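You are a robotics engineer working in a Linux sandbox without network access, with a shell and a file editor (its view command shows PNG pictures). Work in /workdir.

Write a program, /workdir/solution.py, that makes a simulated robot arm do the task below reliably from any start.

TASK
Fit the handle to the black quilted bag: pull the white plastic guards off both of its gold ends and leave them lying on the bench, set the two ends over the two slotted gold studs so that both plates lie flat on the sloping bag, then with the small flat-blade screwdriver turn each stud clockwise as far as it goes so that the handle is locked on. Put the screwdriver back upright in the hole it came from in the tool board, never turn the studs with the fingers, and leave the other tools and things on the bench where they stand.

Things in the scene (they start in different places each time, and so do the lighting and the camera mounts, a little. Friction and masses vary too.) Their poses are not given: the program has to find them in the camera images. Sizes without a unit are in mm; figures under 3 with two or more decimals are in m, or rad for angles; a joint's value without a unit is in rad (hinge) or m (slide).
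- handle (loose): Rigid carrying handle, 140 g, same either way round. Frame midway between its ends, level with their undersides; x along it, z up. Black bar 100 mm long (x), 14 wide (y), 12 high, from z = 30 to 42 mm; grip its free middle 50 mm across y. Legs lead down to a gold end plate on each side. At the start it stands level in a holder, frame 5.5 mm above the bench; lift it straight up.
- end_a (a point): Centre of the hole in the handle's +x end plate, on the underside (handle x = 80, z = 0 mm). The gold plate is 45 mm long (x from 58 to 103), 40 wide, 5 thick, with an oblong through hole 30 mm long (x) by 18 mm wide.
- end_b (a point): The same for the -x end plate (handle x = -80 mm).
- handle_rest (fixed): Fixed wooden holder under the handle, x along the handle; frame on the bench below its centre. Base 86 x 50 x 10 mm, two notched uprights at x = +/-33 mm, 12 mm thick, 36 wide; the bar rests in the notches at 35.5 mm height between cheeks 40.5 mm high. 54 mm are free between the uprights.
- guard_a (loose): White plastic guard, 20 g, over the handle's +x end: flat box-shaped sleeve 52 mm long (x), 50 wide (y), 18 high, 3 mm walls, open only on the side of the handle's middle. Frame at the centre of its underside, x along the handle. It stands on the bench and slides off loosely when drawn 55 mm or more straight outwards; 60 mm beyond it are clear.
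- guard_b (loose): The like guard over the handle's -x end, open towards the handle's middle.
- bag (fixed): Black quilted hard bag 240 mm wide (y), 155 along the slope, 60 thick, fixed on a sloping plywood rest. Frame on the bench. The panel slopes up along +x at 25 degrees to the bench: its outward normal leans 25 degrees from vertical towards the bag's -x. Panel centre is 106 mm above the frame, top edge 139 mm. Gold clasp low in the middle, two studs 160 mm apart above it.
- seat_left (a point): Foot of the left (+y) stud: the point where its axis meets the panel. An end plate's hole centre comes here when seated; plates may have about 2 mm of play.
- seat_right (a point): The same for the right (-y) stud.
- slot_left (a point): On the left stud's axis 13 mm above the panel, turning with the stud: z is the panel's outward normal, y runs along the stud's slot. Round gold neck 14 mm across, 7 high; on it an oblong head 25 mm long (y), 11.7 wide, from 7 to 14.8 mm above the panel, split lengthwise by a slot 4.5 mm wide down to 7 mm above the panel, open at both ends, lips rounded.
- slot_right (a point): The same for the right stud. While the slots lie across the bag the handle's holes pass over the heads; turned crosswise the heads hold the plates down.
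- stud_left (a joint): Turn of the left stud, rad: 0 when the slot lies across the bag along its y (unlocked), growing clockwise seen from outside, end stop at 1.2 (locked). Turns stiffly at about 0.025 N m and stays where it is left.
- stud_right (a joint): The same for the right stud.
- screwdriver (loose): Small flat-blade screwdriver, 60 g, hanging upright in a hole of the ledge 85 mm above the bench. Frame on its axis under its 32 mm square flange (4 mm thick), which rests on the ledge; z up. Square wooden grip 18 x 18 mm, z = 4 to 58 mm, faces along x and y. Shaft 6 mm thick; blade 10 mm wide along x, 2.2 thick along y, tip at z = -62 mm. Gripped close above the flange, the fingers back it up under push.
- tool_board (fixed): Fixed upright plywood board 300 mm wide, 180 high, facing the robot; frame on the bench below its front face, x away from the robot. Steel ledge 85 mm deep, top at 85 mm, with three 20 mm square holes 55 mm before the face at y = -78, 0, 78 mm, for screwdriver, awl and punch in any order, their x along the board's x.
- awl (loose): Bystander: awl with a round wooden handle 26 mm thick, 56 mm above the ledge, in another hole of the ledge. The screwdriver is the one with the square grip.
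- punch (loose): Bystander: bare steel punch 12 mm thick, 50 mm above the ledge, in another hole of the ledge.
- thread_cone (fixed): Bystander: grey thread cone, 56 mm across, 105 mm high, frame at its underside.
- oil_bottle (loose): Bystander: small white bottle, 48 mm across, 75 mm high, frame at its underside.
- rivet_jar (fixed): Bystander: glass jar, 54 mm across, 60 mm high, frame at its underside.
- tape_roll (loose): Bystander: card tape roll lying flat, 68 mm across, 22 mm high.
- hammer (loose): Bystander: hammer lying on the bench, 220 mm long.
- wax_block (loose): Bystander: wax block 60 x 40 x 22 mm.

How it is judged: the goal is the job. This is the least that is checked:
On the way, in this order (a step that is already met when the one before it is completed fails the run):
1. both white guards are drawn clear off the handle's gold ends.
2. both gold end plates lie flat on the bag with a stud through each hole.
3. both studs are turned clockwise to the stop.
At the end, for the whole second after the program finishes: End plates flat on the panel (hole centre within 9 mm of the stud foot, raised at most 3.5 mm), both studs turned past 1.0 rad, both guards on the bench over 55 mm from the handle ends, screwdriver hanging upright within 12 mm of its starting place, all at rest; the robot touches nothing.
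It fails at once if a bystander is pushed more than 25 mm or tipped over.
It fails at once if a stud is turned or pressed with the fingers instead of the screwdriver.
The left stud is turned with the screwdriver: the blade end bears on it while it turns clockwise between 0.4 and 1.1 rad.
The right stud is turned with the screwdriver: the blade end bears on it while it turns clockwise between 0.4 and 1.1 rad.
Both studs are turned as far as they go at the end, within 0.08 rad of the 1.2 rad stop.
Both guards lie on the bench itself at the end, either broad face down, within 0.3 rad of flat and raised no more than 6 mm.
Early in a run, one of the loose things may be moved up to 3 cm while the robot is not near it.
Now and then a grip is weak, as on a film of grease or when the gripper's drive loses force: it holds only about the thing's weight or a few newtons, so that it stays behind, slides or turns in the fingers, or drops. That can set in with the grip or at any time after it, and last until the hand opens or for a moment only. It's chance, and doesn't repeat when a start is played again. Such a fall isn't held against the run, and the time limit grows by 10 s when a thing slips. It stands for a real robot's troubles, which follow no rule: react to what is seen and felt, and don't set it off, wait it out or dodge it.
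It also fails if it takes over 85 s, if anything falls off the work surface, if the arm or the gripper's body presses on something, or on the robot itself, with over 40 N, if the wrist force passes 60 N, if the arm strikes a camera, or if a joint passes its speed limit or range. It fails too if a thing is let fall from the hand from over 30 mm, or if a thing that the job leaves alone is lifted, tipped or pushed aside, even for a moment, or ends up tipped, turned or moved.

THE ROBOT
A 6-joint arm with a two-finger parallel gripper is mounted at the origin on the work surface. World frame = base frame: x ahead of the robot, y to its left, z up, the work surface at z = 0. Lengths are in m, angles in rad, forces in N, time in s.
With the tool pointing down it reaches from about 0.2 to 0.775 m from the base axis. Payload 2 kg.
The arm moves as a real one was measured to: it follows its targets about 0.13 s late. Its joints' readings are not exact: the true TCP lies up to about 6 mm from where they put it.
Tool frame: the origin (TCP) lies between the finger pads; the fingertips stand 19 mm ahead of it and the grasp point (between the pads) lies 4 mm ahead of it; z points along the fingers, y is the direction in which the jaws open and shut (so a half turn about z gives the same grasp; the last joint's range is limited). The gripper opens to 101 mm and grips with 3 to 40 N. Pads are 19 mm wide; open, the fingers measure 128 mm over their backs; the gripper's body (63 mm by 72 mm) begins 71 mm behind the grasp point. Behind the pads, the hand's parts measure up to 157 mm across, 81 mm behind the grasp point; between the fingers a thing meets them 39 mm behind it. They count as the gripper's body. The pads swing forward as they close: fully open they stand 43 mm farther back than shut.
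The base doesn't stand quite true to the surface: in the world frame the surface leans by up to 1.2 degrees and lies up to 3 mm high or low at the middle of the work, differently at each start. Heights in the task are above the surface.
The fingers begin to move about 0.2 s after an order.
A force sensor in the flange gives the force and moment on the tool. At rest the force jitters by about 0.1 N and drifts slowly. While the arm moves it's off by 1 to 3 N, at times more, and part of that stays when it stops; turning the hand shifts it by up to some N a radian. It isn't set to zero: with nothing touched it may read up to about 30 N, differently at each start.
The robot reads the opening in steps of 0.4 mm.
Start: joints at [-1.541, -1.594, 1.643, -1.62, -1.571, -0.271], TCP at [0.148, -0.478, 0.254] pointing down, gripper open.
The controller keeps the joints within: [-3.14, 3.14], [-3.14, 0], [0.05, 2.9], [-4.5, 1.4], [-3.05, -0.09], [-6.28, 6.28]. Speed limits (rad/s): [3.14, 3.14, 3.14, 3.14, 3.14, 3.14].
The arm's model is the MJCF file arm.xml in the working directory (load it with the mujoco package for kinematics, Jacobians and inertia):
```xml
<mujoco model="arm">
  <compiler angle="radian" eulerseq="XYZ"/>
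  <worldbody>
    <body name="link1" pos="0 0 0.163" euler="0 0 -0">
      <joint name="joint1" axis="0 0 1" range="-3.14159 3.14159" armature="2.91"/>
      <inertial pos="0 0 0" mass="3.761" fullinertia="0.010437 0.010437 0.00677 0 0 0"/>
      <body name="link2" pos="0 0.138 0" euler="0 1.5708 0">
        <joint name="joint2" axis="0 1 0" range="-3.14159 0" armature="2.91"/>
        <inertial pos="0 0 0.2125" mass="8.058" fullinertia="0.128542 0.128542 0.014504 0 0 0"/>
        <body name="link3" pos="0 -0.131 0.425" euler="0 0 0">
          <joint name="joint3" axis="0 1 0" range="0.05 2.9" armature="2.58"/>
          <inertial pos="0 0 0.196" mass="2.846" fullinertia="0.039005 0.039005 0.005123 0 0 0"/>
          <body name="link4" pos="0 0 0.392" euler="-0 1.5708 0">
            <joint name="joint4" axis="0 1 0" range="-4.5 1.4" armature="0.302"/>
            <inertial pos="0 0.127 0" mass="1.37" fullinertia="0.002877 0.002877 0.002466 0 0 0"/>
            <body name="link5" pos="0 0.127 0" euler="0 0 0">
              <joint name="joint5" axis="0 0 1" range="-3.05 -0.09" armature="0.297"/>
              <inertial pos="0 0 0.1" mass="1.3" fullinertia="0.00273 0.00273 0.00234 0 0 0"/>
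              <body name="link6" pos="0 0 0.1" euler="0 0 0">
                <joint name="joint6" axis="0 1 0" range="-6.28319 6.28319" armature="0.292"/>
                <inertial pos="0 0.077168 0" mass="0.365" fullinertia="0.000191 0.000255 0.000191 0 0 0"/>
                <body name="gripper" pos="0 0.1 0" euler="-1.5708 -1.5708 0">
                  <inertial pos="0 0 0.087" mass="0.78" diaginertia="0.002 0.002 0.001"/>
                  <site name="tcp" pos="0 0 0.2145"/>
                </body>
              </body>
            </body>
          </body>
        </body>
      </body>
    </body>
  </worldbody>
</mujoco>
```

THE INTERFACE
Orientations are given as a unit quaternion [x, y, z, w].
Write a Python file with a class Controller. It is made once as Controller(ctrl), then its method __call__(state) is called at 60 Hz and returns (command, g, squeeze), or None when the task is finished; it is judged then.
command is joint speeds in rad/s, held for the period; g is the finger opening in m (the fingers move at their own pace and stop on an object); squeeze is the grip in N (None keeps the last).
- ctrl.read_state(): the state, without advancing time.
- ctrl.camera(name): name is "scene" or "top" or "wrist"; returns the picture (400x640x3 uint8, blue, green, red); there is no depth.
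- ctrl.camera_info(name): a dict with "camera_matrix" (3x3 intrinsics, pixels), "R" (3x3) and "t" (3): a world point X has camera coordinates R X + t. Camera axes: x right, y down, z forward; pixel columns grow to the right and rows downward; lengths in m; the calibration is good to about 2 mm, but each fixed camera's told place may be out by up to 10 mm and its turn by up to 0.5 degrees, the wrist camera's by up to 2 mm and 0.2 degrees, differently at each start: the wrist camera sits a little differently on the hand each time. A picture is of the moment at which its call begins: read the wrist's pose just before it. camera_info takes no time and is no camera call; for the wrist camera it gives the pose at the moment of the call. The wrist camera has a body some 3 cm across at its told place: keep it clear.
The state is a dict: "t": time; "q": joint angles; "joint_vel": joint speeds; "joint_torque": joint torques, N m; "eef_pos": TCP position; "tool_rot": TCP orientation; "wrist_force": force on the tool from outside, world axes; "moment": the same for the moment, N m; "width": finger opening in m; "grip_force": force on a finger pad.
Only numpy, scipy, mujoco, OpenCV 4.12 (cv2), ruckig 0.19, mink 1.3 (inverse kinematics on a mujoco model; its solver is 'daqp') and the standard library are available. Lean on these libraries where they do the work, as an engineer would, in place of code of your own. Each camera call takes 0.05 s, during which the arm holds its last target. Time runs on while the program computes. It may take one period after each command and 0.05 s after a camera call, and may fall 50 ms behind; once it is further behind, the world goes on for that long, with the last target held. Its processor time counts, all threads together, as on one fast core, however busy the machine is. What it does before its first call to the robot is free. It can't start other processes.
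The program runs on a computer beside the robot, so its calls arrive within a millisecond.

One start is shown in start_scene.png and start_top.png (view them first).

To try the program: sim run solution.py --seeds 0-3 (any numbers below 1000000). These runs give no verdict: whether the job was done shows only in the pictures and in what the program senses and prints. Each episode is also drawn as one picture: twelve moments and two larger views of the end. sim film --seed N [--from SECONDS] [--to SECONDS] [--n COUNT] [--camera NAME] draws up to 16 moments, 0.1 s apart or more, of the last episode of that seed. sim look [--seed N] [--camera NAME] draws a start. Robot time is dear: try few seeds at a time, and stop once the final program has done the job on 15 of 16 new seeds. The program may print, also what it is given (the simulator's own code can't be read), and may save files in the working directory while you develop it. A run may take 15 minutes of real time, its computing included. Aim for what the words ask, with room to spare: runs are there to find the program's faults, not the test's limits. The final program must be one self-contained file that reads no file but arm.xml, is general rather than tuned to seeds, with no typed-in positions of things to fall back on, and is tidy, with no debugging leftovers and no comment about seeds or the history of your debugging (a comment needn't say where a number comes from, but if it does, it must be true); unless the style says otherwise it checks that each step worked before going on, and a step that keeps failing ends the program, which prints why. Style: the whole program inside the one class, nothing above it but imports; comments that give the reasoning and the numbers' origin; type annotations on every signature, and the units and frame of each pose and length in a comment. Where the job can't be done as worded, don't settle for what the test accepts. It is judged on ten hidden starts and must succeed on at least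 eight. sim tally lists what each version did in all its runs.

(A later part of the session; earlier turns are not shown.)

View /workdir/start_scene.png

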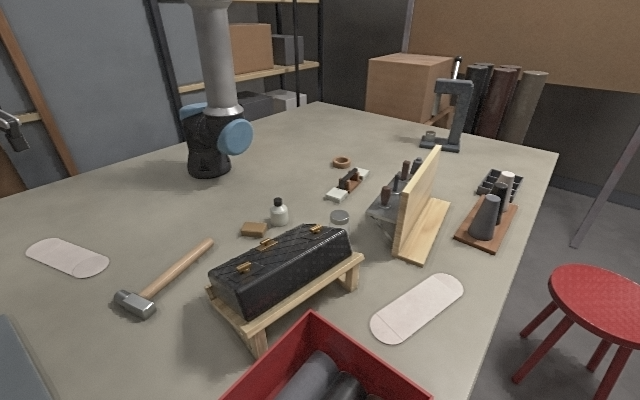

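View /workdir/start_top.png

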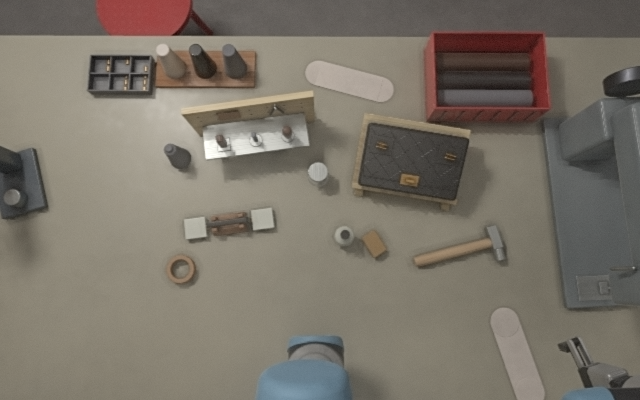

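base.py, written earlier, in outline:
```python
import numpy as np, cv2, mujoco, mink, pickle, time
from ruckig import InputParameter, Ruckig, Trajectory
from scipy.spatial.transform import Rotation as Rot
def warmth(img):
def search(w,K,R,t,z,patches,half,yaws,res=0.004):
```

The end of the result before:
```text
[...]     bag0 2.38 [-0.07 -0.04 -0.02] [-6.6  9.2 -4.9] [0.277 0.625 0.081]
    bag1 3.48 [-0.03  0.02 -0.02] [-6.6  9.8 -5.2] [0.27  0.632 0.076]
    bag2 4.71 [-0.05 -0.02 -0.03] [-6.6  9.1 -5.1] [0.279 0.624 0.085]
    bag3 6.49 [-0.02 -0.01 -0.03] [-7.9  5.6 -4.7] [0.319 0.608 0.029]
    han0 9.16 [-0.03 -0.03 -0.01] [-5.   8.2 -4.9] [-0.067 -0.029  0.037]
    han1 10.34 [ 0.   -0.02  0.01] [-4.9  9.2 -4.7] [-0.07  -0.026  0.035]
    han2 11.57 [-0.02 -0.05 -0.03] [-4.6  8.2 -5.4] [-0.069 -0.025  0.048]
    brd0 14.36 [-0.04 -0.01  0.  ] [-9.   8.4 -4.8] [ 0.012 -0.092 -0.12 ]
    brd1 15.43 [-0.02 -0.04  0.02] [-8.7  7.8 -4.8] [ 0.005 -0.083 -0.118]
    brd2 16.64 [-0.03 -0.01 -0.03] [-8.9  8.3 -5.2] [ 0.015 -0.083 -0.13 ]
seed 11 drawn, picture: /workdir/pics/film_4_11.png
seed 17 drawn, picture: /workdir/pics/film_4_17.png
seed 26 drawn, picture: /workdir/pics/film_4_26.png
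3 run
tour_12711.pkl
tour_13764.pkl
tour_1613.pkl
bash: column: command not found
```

```bash
cd /workdir; python -c "
import cv2,numpy as np,pickle,glob
for k,f in enumerate(sorted(glob.glob('d/tour*'))):
    L=pickle.load(open(f,'rb'))['log']
    im=[v['im'] for v in L[1:]]; im=[im[i] for i in (0,1,2,4,5,6,7,8,9,3,11,13)]
    cv2.imwrite(f'm{k}.png',np.vstack([np.hstack(im[i:i+3]) for i in range(0,12,3)]))
    print([v['K'].round(1).tolist() for v in L[:2]])
"
```

View /workdir/m0.png

View /workdir/m1.png

```text
[[[491.9, 0.0, 320.7], [0.0, 491.9, 193.4], [0.0, 0.0, 1.0]], [[447.2, 0.0, 316.2], [0.0, 447.2, 199.8], [0.0, 0.0, 1.0]]]
[[[491.9, 0.0, 320.7], [0.0, 491.9, 193.4], [0.0, 0.0, 1.0]], [[447.2, 0.0, 316.2], [0.0, 447.2, 199.8], [0.0, 0.0, 1.0]]]
[[[491.9, 0.0, 320.7], [0.0, 491.9, 193.4], [0.0, 0.0, 1.0]], [[447.2, 0.0, 316.2], [0.0, 447.2, 199.8], [0.0, 0.0, 1.0]]]
```

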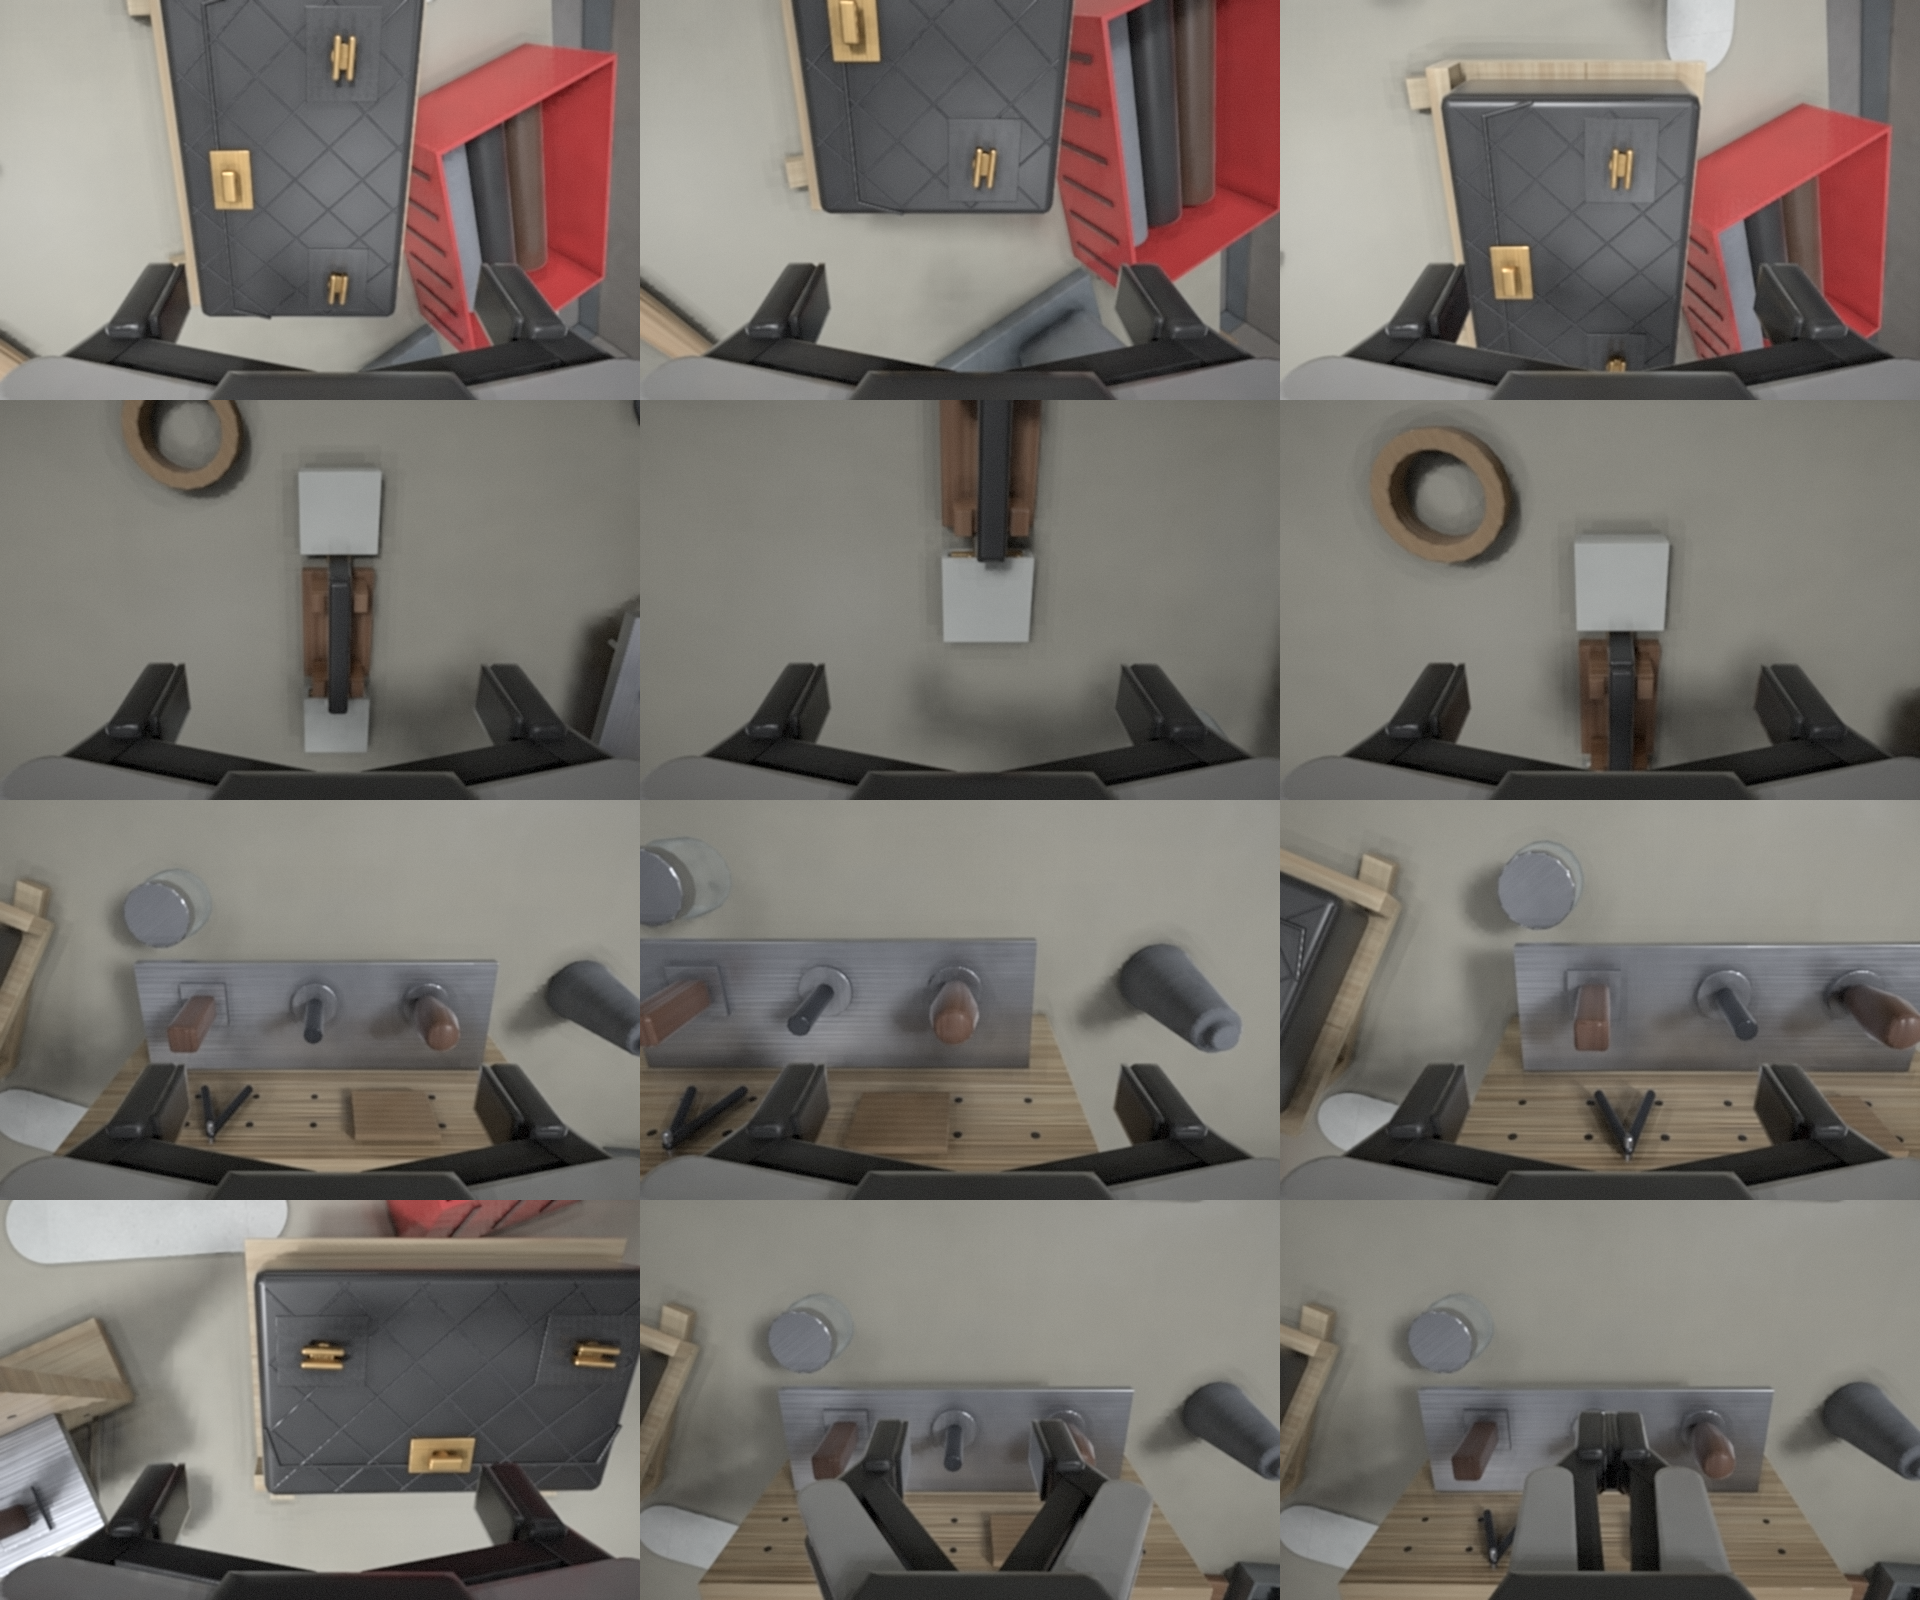

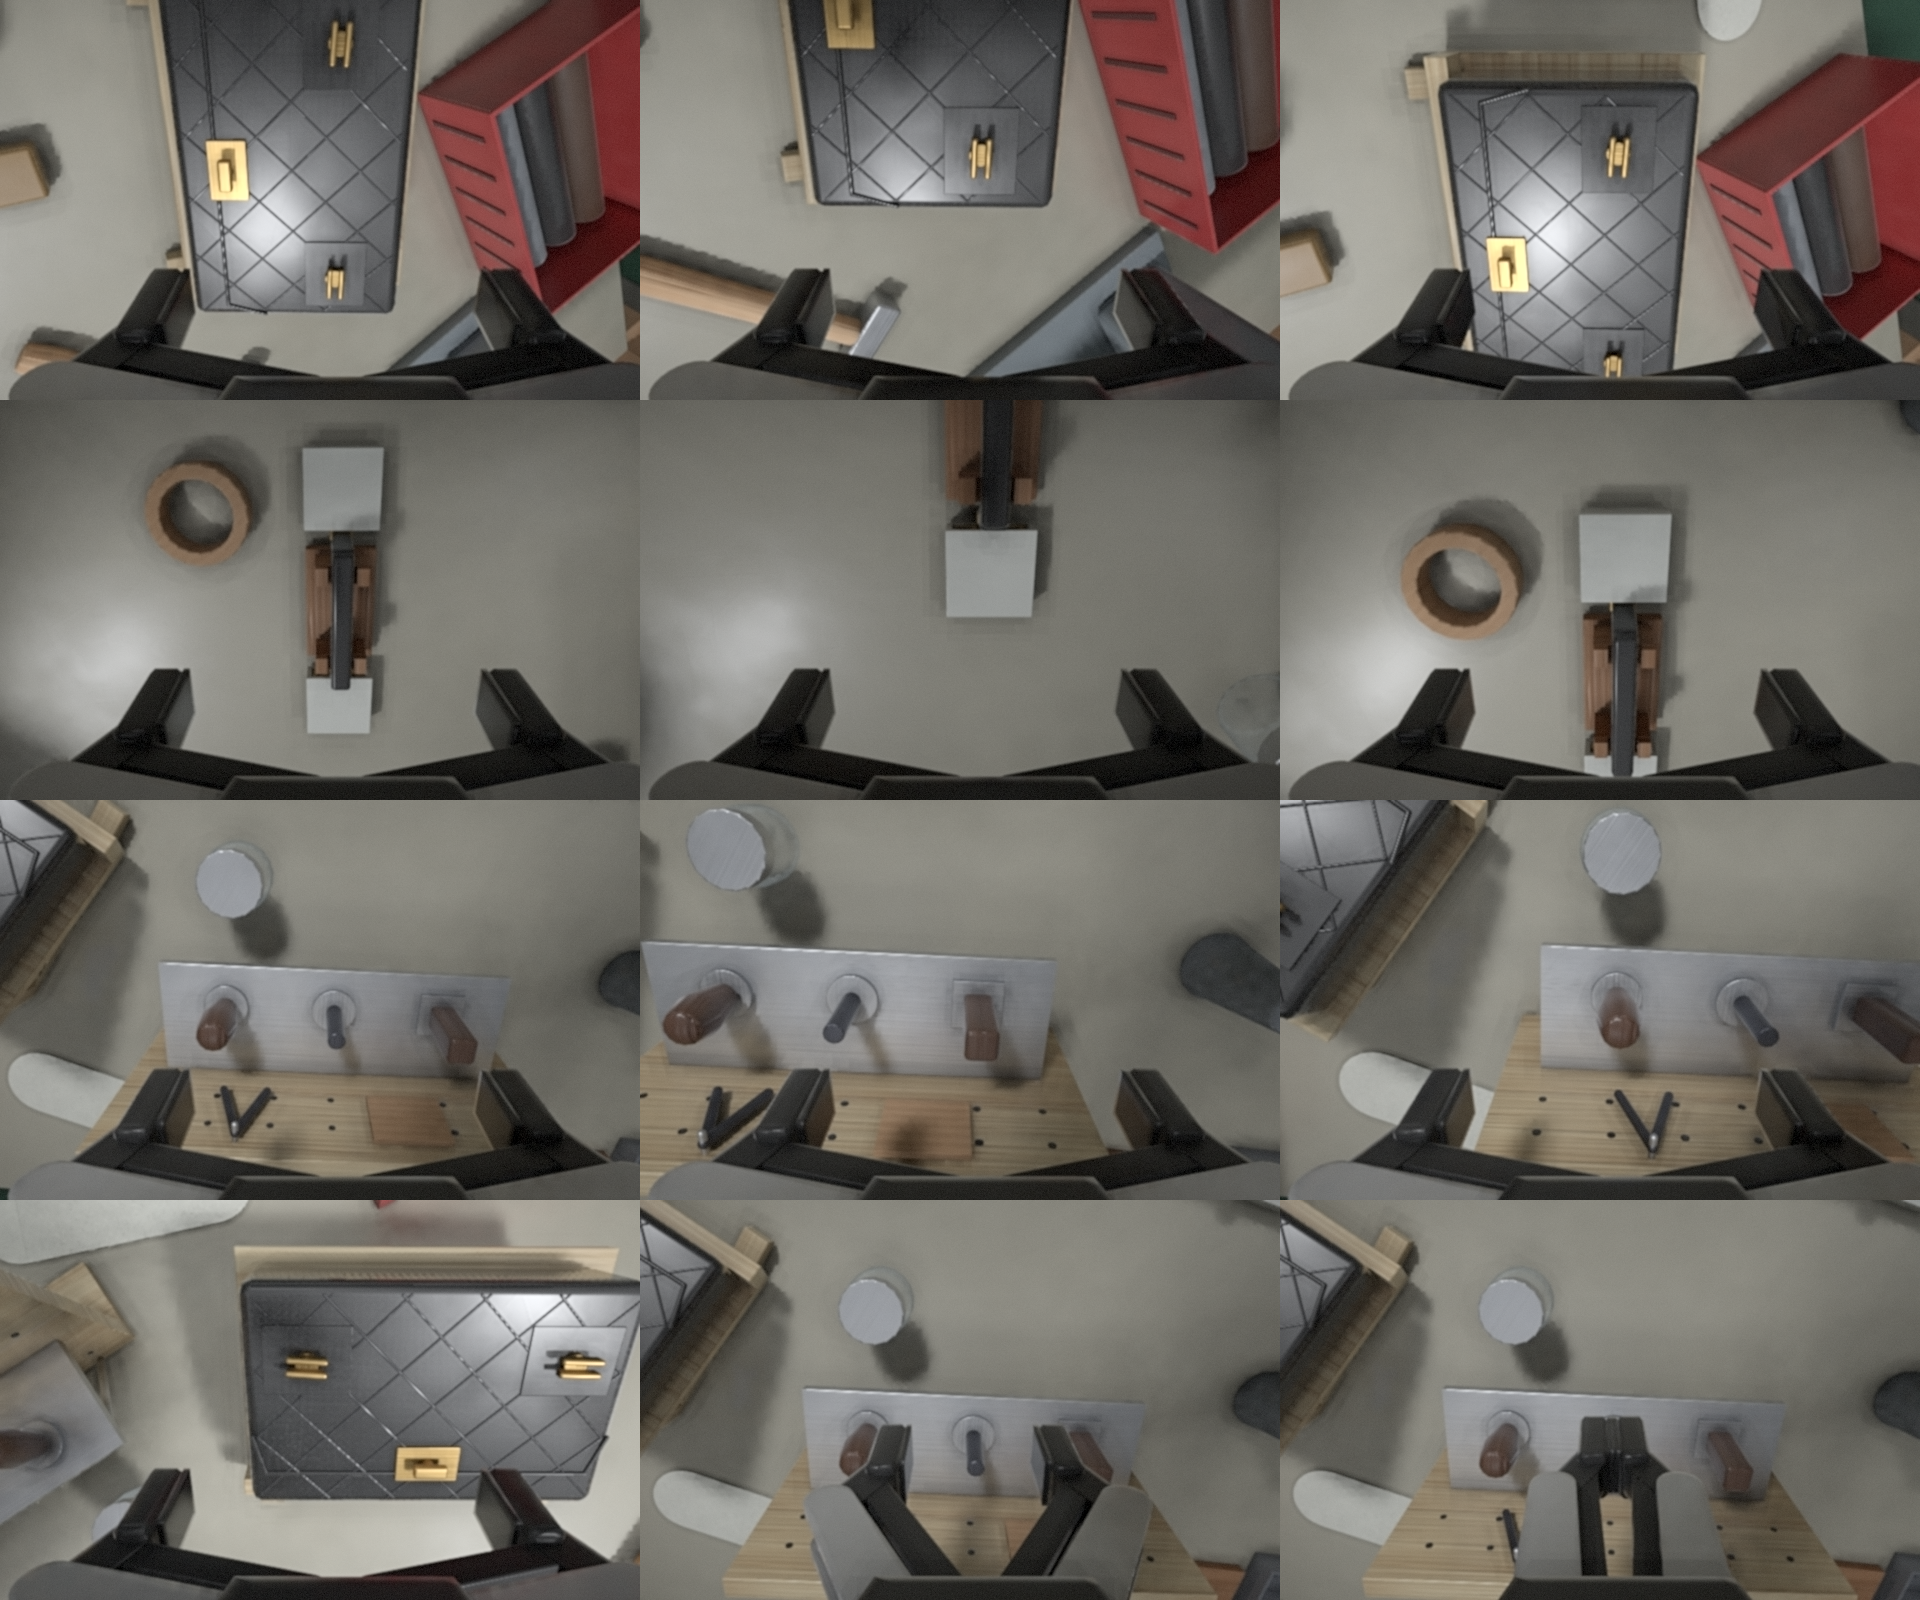

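```bash
cd /workdir; cat > z.py <<'E'
import cv2,numpy as np,pickle,glob
from base import *
rows=[]
g=lambda a:cv2.cvtColor(np.clip(a,0,255).astype(np.uint8),cv2.COLOR_GRAY2BGR)
for k,f in enumerate(sorted(glob.glob('d/tour*'))):
    L={v['name']:v for v in pickle.load(open(f,'rb'))['log']}
    r=[]
    for n,(x,y) in (('bag0',(342,55)),('bag0',(337,285)),('bag2',(340,165))):
        im=L[n]['im']; y=max(y,40)
        for a in (im,g(60+200*warmth(im))):
            r.append(cv2.resize(a[y-40:y+40,x-32:x+32],None,fx=5,fy=5,interpolation=cv2.INTER_CUBIC))
    rows.append(np.hstack(r))
cv2.imwrite('m.png',np.vstack(rows))
rows=[]
for k,f in enumerate(sorted(glob.glob('d/tour*'))):
    L={v['name']:v for v in pickle.load(open(f,'rb'))['log']}
    r=[]
    for n in ('brd1','brd2','han2'):
        im=L[n]['im']
        for a in (im,g(100+300*warmth(im))):
            r.append(cv2.resize(a[110:290,275:385],None,fx=3,fy=3,interpolation=cv2.INTER_CUBIC))
    rows.append(np.hstack(r))
cv2.imwrite('m1.png',np.vstack(rows))
E
python z.py
```

View /workdir/m.png

View /workdir/m1.png

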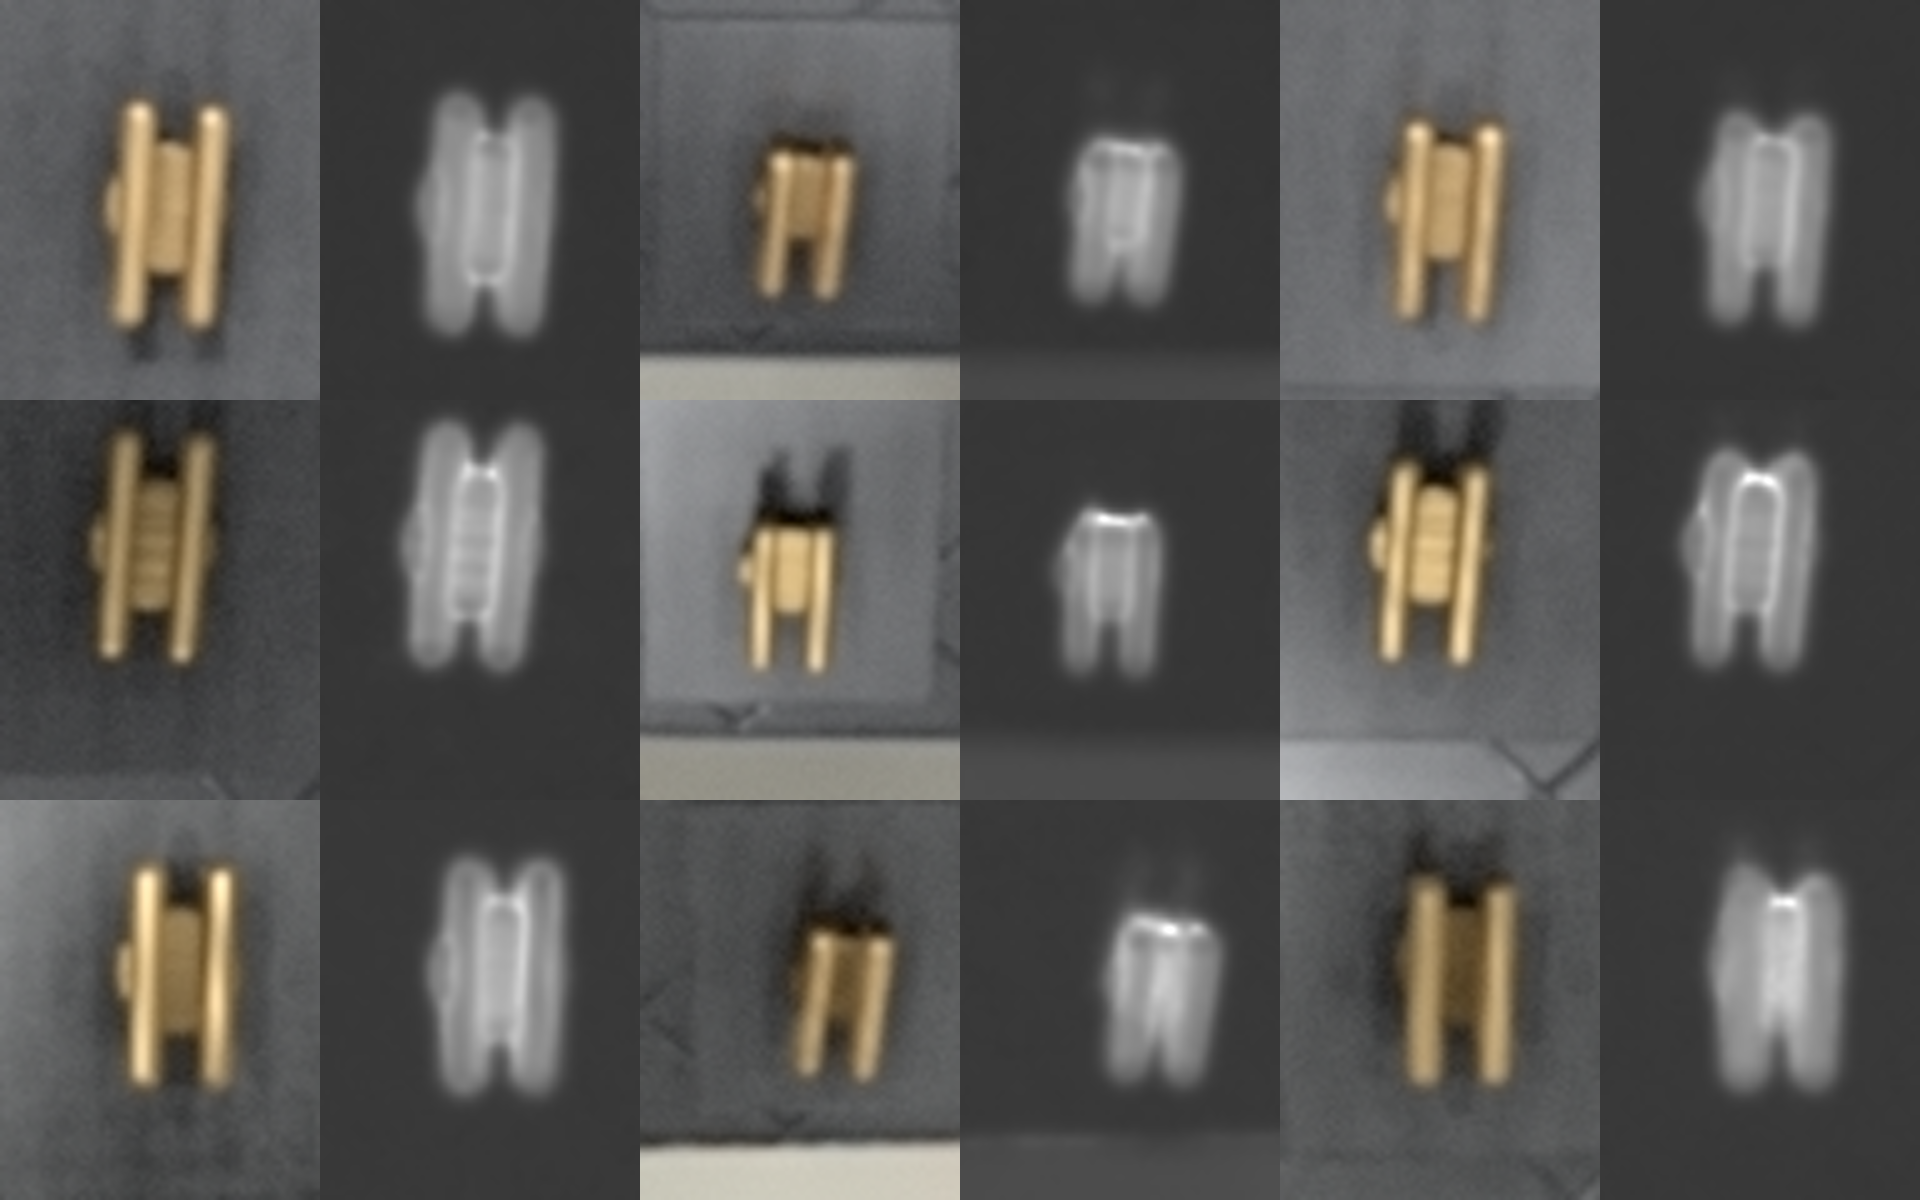

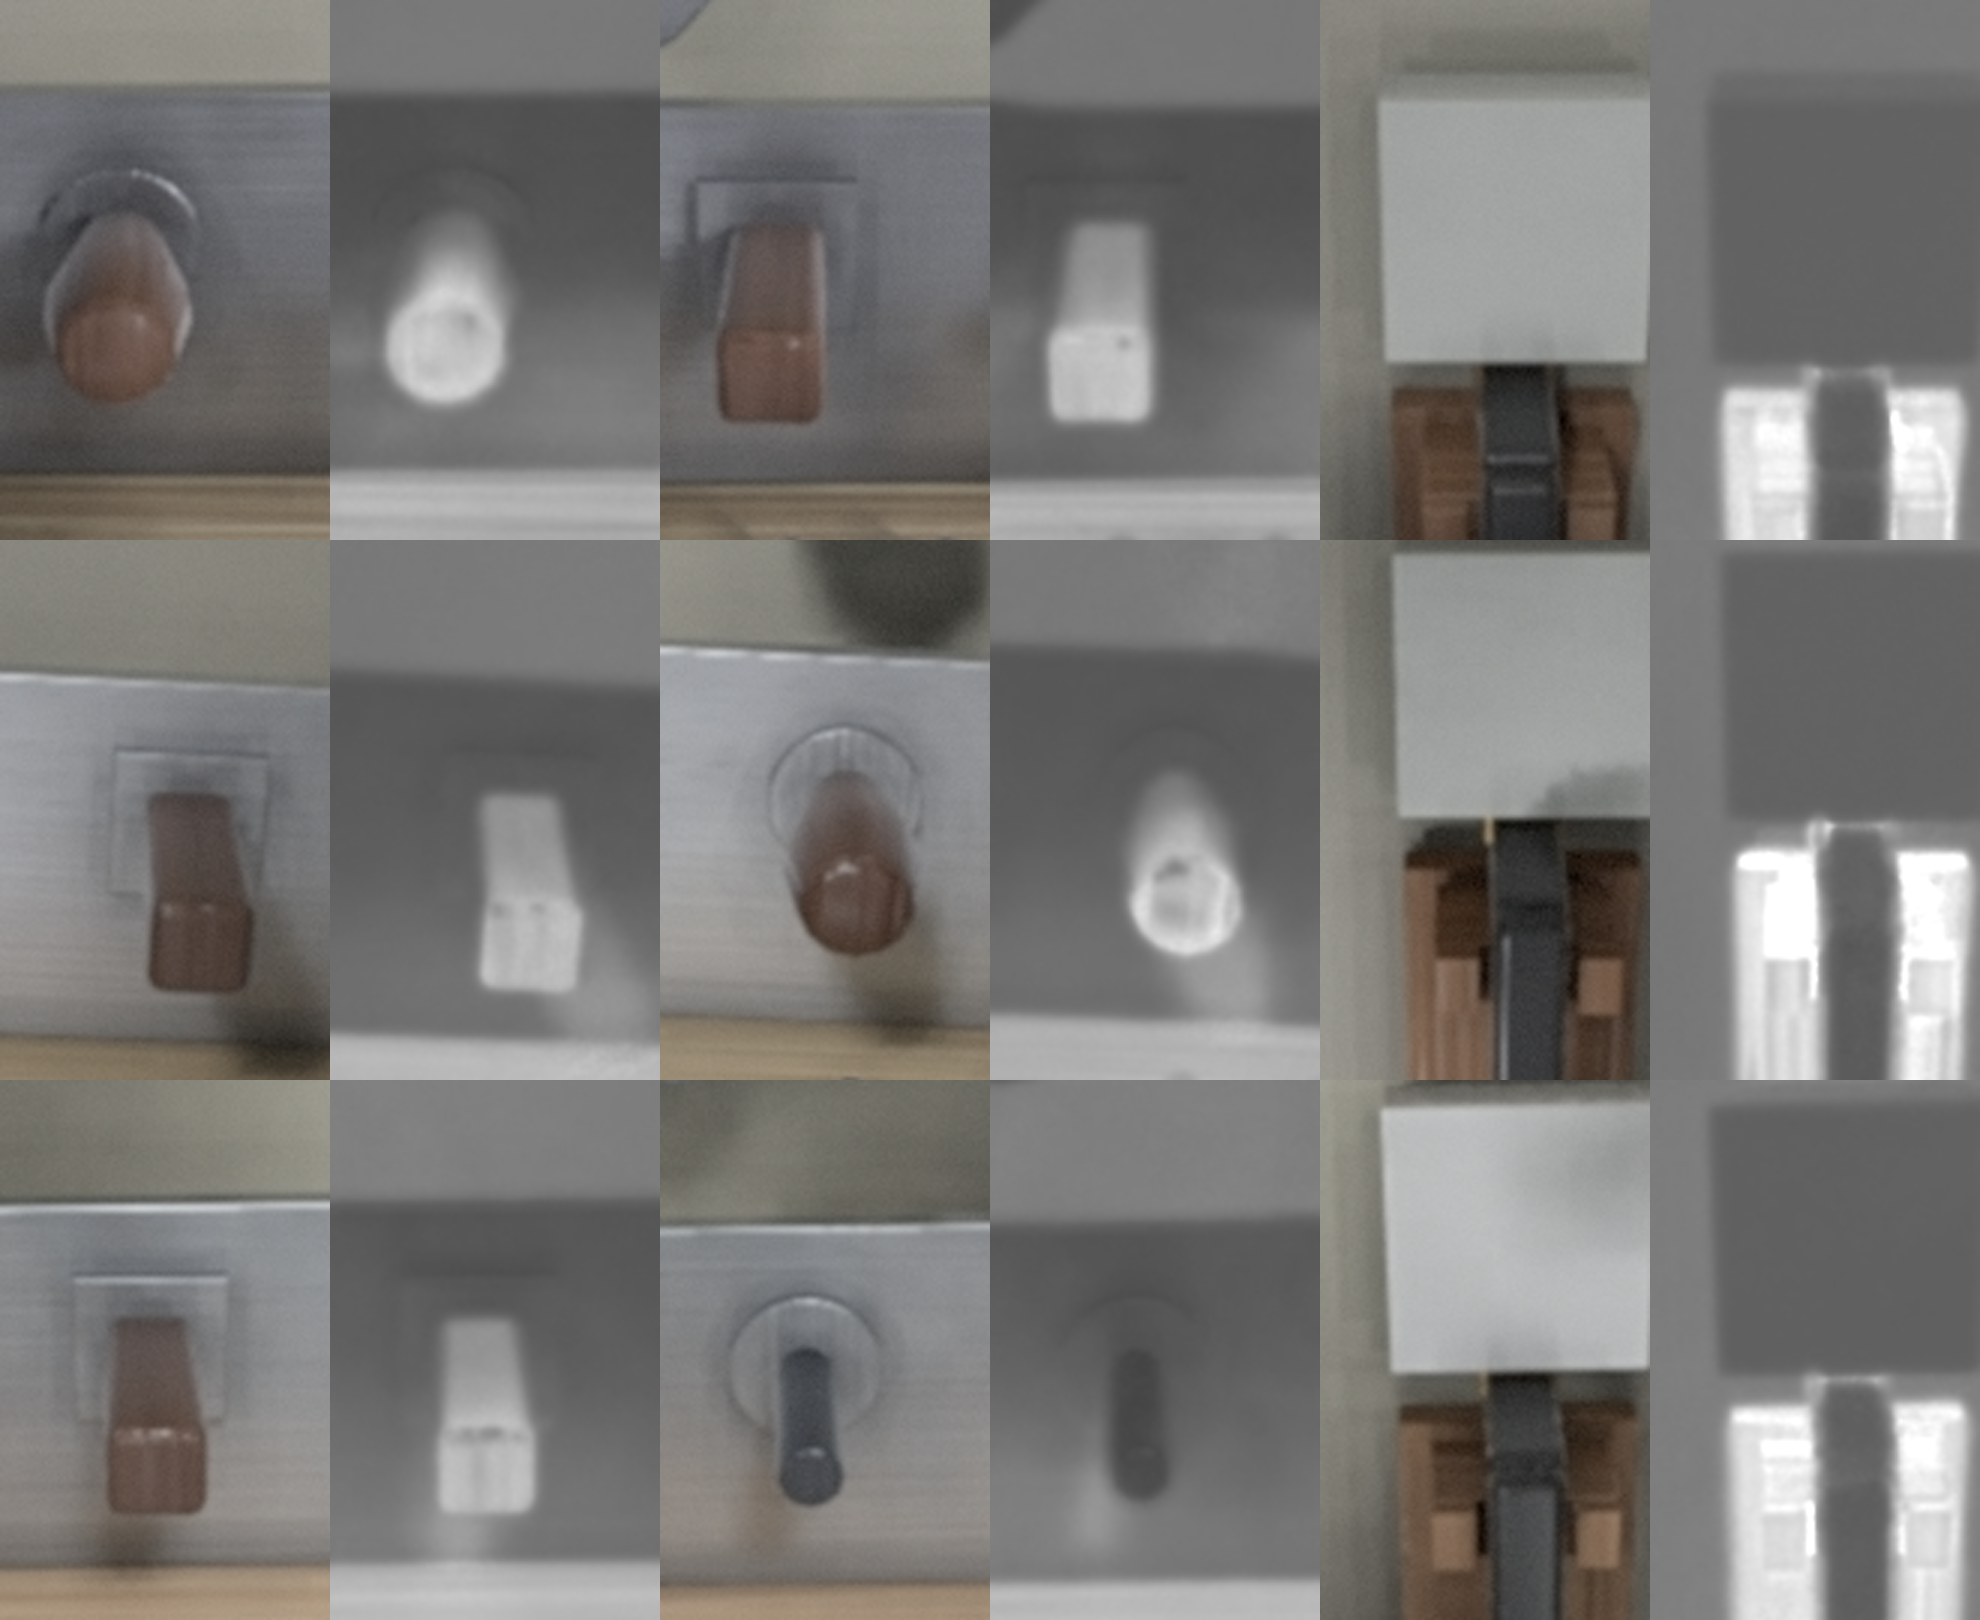

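```bash
cd /workdir; cat > fit.py <<'E'
import numpy as np, cv2, pickle, glob, itertools
from scipy.optimize import least_squares
from scipy.ndimage import map_coordinates
from scipy.spatial.transform import Rotation as Rot
from base import warmth
np.set_printoptions(precision=2,suppress=True,linewidth=200)
def ap(T,P): return P@T[:3,:3].T+T[:3,3]
def delta(d):
    T=np.eye(4);T[:3,:3]=Rot.from_rotvec(d[3:6]).as_matrix();T[:3,3]=d[:3];return T
def proj(v,P):
    u=(P@v['R'].T+v['t'])@v['K'].T; return u[...,:2]/u[...,2:]
def box(x,y,z): return np.array(list(itertools.product(x,y,z)))*1e-3
def disc(r,z): 
    a=np.linspace(0,2*np.pi,16,endpoint=False); return np.c_[r*np.cos(a),r*np.sin(a),0*a+z]*1e-3
def outline(v,T,parts,hide):
    hs=[]
    for p in parts+hide:
        u=proj(v,ap(T,p)).astype(np.float32); i=cv2.convexHull(u,returnPoints=False)[:,0]; hs.append((p[i],u[i]))
    P,N=[],[]
    for k,(p,u) in enumerate(hs[:len(parts)]):
        for i in range(len(p)):
            d=u[i]-u[i-1]; L=np.linalg.norm(d); n=int(L/2+.5)
            for s in (np.arange(n)+.5)/max(n,1):
                q=u[i-1]+s*d
                if all(j==k or cv2.pointPolygonTest(h[1],(float(q[0]),float(q[1])),True)<-1.5 for j,h in enumerate(hs)):
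                    P.append(p[i-1]+s*(p[i]-p[i-1])); N.append([d[1]/L,-d[0]/L])
    return np.array(P),np.array(N)
def fit(views,key,T,parts,hide,sig,ranges=(6,3,2)):
    x=np.zeros(7); sig=np.r_[sig,1.]
    for r in ranges:
        obs=[]
        for v in views:
            Tc=T@delta(x); P,N=outline(v,Tc,parts,hide); u=proj(v,ap(Tc,P))
            s=np.arange(-r-.5,r+.6,.5); g=u[:,None]+s[None,:,None]*N[:,None]
            f=map_coordinates(v[key],[g[...,1],g[...,0]],order=1,mode='nearest'); d=f[:,:-2]-f[:,2:]
            w=np.clip(d-.6*d.max(1,keepdims=True),0,None)**2+1e-12; off=(w*s[1:-1]).sum(1)/w.sum(1); st=d.max(1)
            ok=(st>.3*np.median(st))&(u[:,1]>3)&(u[:,1]<365)
            obs.append((v,P[ok],N[ok],(u+off[:,None]*N)[ok]))
        def res(x): return np.concatenate([((proj(v,ap(T@delta(x),P))-u)*N).sum(1)+x[6] for v,P,N,u in obs]+[x/sig])
        o=least_squares(res,x,loss='soft_l1',f_scale=.5,x_scale=sig,max_nfev=8); x=o.x
    return T@delta(x),np.median(abs(o.fun[:-7])),x[6],obs
def rail(y): return np.vstack([box((-12.5,12.5),(y-1.8,y+1.8),(7,13)),box((-11.2,11.2),(y-1.3,y+1.3),(14.3,)),box((-10.7,10.7),(y,),(14.8,))])-[0,0,.013]
STUD=[rail(4.05),rail(-4.05)];NECK=[np.vstack([disc(7,0),disc(7,7)])-[0,0,.013]]
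def draw(obs,T,name,S=6):
    out=[]
    for v,P,N,u in obs:
        p=proj(v,ap(T,P)); c=p.mean(0).astype(int); h=int(150/S*2); im=cv2.warpAffine(v['im'],np.array([[S,0,-S*(c[0]-h/2)],[0,S,-S*(c[1]-h/2)]],float),(300,300),flags=cv2.INTER_CUBIC)
        for a,b in zip(p,u):
            cv2.circle(im,tuple(((a-c+h/2)*S).round().astype(int)),1,(0,255,0),-1);cv2.circle(im,tuple(((b-c+h/2)*S).round().astype(int)),1,(0,0,255),-1)
        out.append(im)
    return out
def hit(v,px,T):
    C=-v['R'].T@v['t']; d=v['R'].T@np.linalg.solve(v['K'],[*px,1]); n=T[:3,2]; return C+d*(n@(T[:3,3]-C))/(n@d)
if __name__=='__main__':
  rows=[]
  for f in sorted(glob.glob('d/tour*')):
    D=pickle.load(open(f,'rb'));L={v['name']:v for v in D['log']};B=D['B']
    for v in L.values(): v['w']=warmth(v['im'])
    rays=[];ims=[]
    for n,k in (('bag0',0),('bag0',1),('bag1',1),('bag2',0),('bag3',0),('bag3',1)):
        v=L[n];T=B@delta([.04,.08-.16*k,.013,0,0,np.pi/2]); u=proj(v,T[:3,3])
        _,lab,stt,cen=cv2.connectedComponentsWithStats((v['w']>.25).astype(np.uint8)); j=np.argmin(np.linalg.norm(cen-u,axis=1)+1000*((stt[:,4]<200)|(stt[:,4]>2000)))
        T[:3,3]=hit(v,cen[j],T)
        T,e,b,obs=fit([v],'w',T,STUD,NECK,[.01,.01,1e-4,1e-4,1e-4,.3],(3,3,2)); ims+=draw(obs,T,n,5)
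        l=np.linalg.inv(B)@T; print(n,k,l[:3,3]*1e3,'ang %.3f'%np.arctan2(-l[0,0],l[1,0]),round(e,2),round(b,2))
        rays.append((v,k,proj(v,T[:3,3]),T[:3,3]))
    rows.append(np.hstack(ims))
    def res(x,cal):
        r=[]
        for v,k,u,_ in rays:
            Rt=Rot.from_quat(v['st']['tool_rot']).as_matrix()
            r+=list(proj(v,x[3*k:3*k+3]-Rt@np.r_[x[6:8],0]*cal)-u)
        return np.r_[r,x[6:8]*10]
    for cal in (0,1):
        o=least_squares(res,np.r_[rays[0][3],rays[1][3],0,0],args=(cal,)); x=o.x
        print(' res',o.fun[:-2],'cam',x[6:]*1e3,'dist',np.linalg.norm(x[:3]-x[3:6])*1e3,ap(np.linalg.inv(B),x[:6].reshape(2,3)).ravel()*1e3,x[2],x[5])
    v=L['bag0'];Rt=Rot.from_quat(v['st']['tool_rot']).as_matrix();print('cam',Rt.T@(-v['R'].T@v['t']-v['st']['eef_pos'])*1e3)
    v=L['g0'];Rt=Rot.from_quat(v['st']['tool_rot']).as_matrix();print('cam',Rt.T@(-v['R'].T@v['t']-v['st']['eef_pos'])*1e3, proj(v,Rt@[.0095,0,.019]+v['st']['eef_pos']))
  cv2.imwrite('m.png',np.vstack(rows))
E
python fit.py
```

View /workdir/m.png

```text
bag0 0 [39.17 83.57 13.  ] ang -0.038 0.42 1.06
bag0 1 [ 39.   -73.32  13.  ] ang -0.097 0.71 0.32
bag1 1 [ 39.95 -75.71  13.  ] ang -0.066 0.65 0.18
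bag2 0 [38.18 84.   13.  ] ang -0.038 0.6 0.26
bag3 0 [41.79 83.49 13.  ] ang 0.095 1.06 -0.33
bag3 1 [ 41.99 -73.14  13.  ] ang -0.077 0.34 0.24
 res [-0.32  0.27  0.71 -0.22 -0.85 -0.43  1.4  -1.34  1.    1.11  0.54 -0.14] cam [0. 0.] dist 160.6939710681011 [ 39.31  82.85   7.47  39.89 -77.84   6.32] 0.12938611614638756 0.1285818877244059
 res [-0.67  0.7   0.64  0.5  -0.9  -0.5   1.06 -0.66 -0.12  0.39  0.12 -0.36] cam [-0.05  0.86] dist 159.80455211992142 [ 39.94  82.64   8.21  40.6  -77.16   8.23] 0.13032228305418292 0.13061238326289903
cam [  91.02   -6.11 -154.39]
cam [  91.     -6.1  -154.42] [330.74 212.59]
bag0 0 [37.21 91.05 13.  ] ang -0.065 0.33 1.04
bag0 1 [ 36.96 -68.5   13.  ] ang -0.053 0.66 0.13
bag1 1 [ 37.86 -69.48  13.  ] ang -0.038 0.54 -0.09
bag2 0 [36.3  91.31 13.  ] ang -0.067 0.62 0.24
bag3 0 [34.77 91.94 13.  ] ang -0.045 0.3 0.13
bag3 1 [ 36.29 -65.58  13.  ] ang -0.104 0.42 -1.11
 res [-1.11 -0.99 -0.25 -1.26 -1.86 -2.97  0.5   1.07  0.04 -0.68  3.68 -1.26] cam [0. 0.] dist 159.82907928848724 [ 36.41  91.83  16.44  36.8  -67.95  12.29] 0.13629208416611532 0.13269124137540858
 res [-0.82  0.81  0.83 -0.88 -0.63 -0.08  0.8  -0.21 -0.68 -0.04  0.68  0.22] cam [ 2.65 -0.62] dist 161.39543771798856 [ 36.3   93.03   9.77  37.15 -68.36   8.27] 0.13019556781402755 0.12919327522368618
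cam [  91.03   -6.09 -154.41]
cam [  91.01   -6.11 -154.4 ] [330.78 212.67]
bag0 0 [40.26 87.6  12.99] ang -0.005 0.64 0.84
bag0 1 [ 43.78 -69.57  13.  ] ang -0.064 0.73 0.38
bag1 1 [ 44.99 -71.55  13.  ] ang -0.082 0.69 0.66
bag2 0 [39.4  89.11 13.  ] ang 0.003 0.58 0.92
bag3 0 [40.07 90.51 13.  ] ang 0.007 0.52 -0.6
bag3 1 [ 44.25 -66.31  13.  ] ang -0.085 0.47 0.08
 res [-0.51 -2.67 -0.1  -1.53 -2.24 -3.39  0.95  0.31  2.58  0.45  4.17 -1.33] cam [0. 0.] dist 159.83433328683785 [ 39.92  89.04  13.36  43.94 -70.69   9.51] 0.13497605659212752 0.13319023052129814
 res [-0.72  0.08  1.05  0.09 -0.9  -0.1   0.77 -0.06 -0.02  0.04  0.02 -0.03] cam [3.   0.65] dist 160.36939515309226 [ 40.91  89.99   6.63  45.58 -70.31   7.7 ] 0.1292990192040946 0.13224432835396577
cam [  91.     -6.09 -154.41]
cam [  91.01   -6.08 -154.4 ] [330.68 212.67]
```

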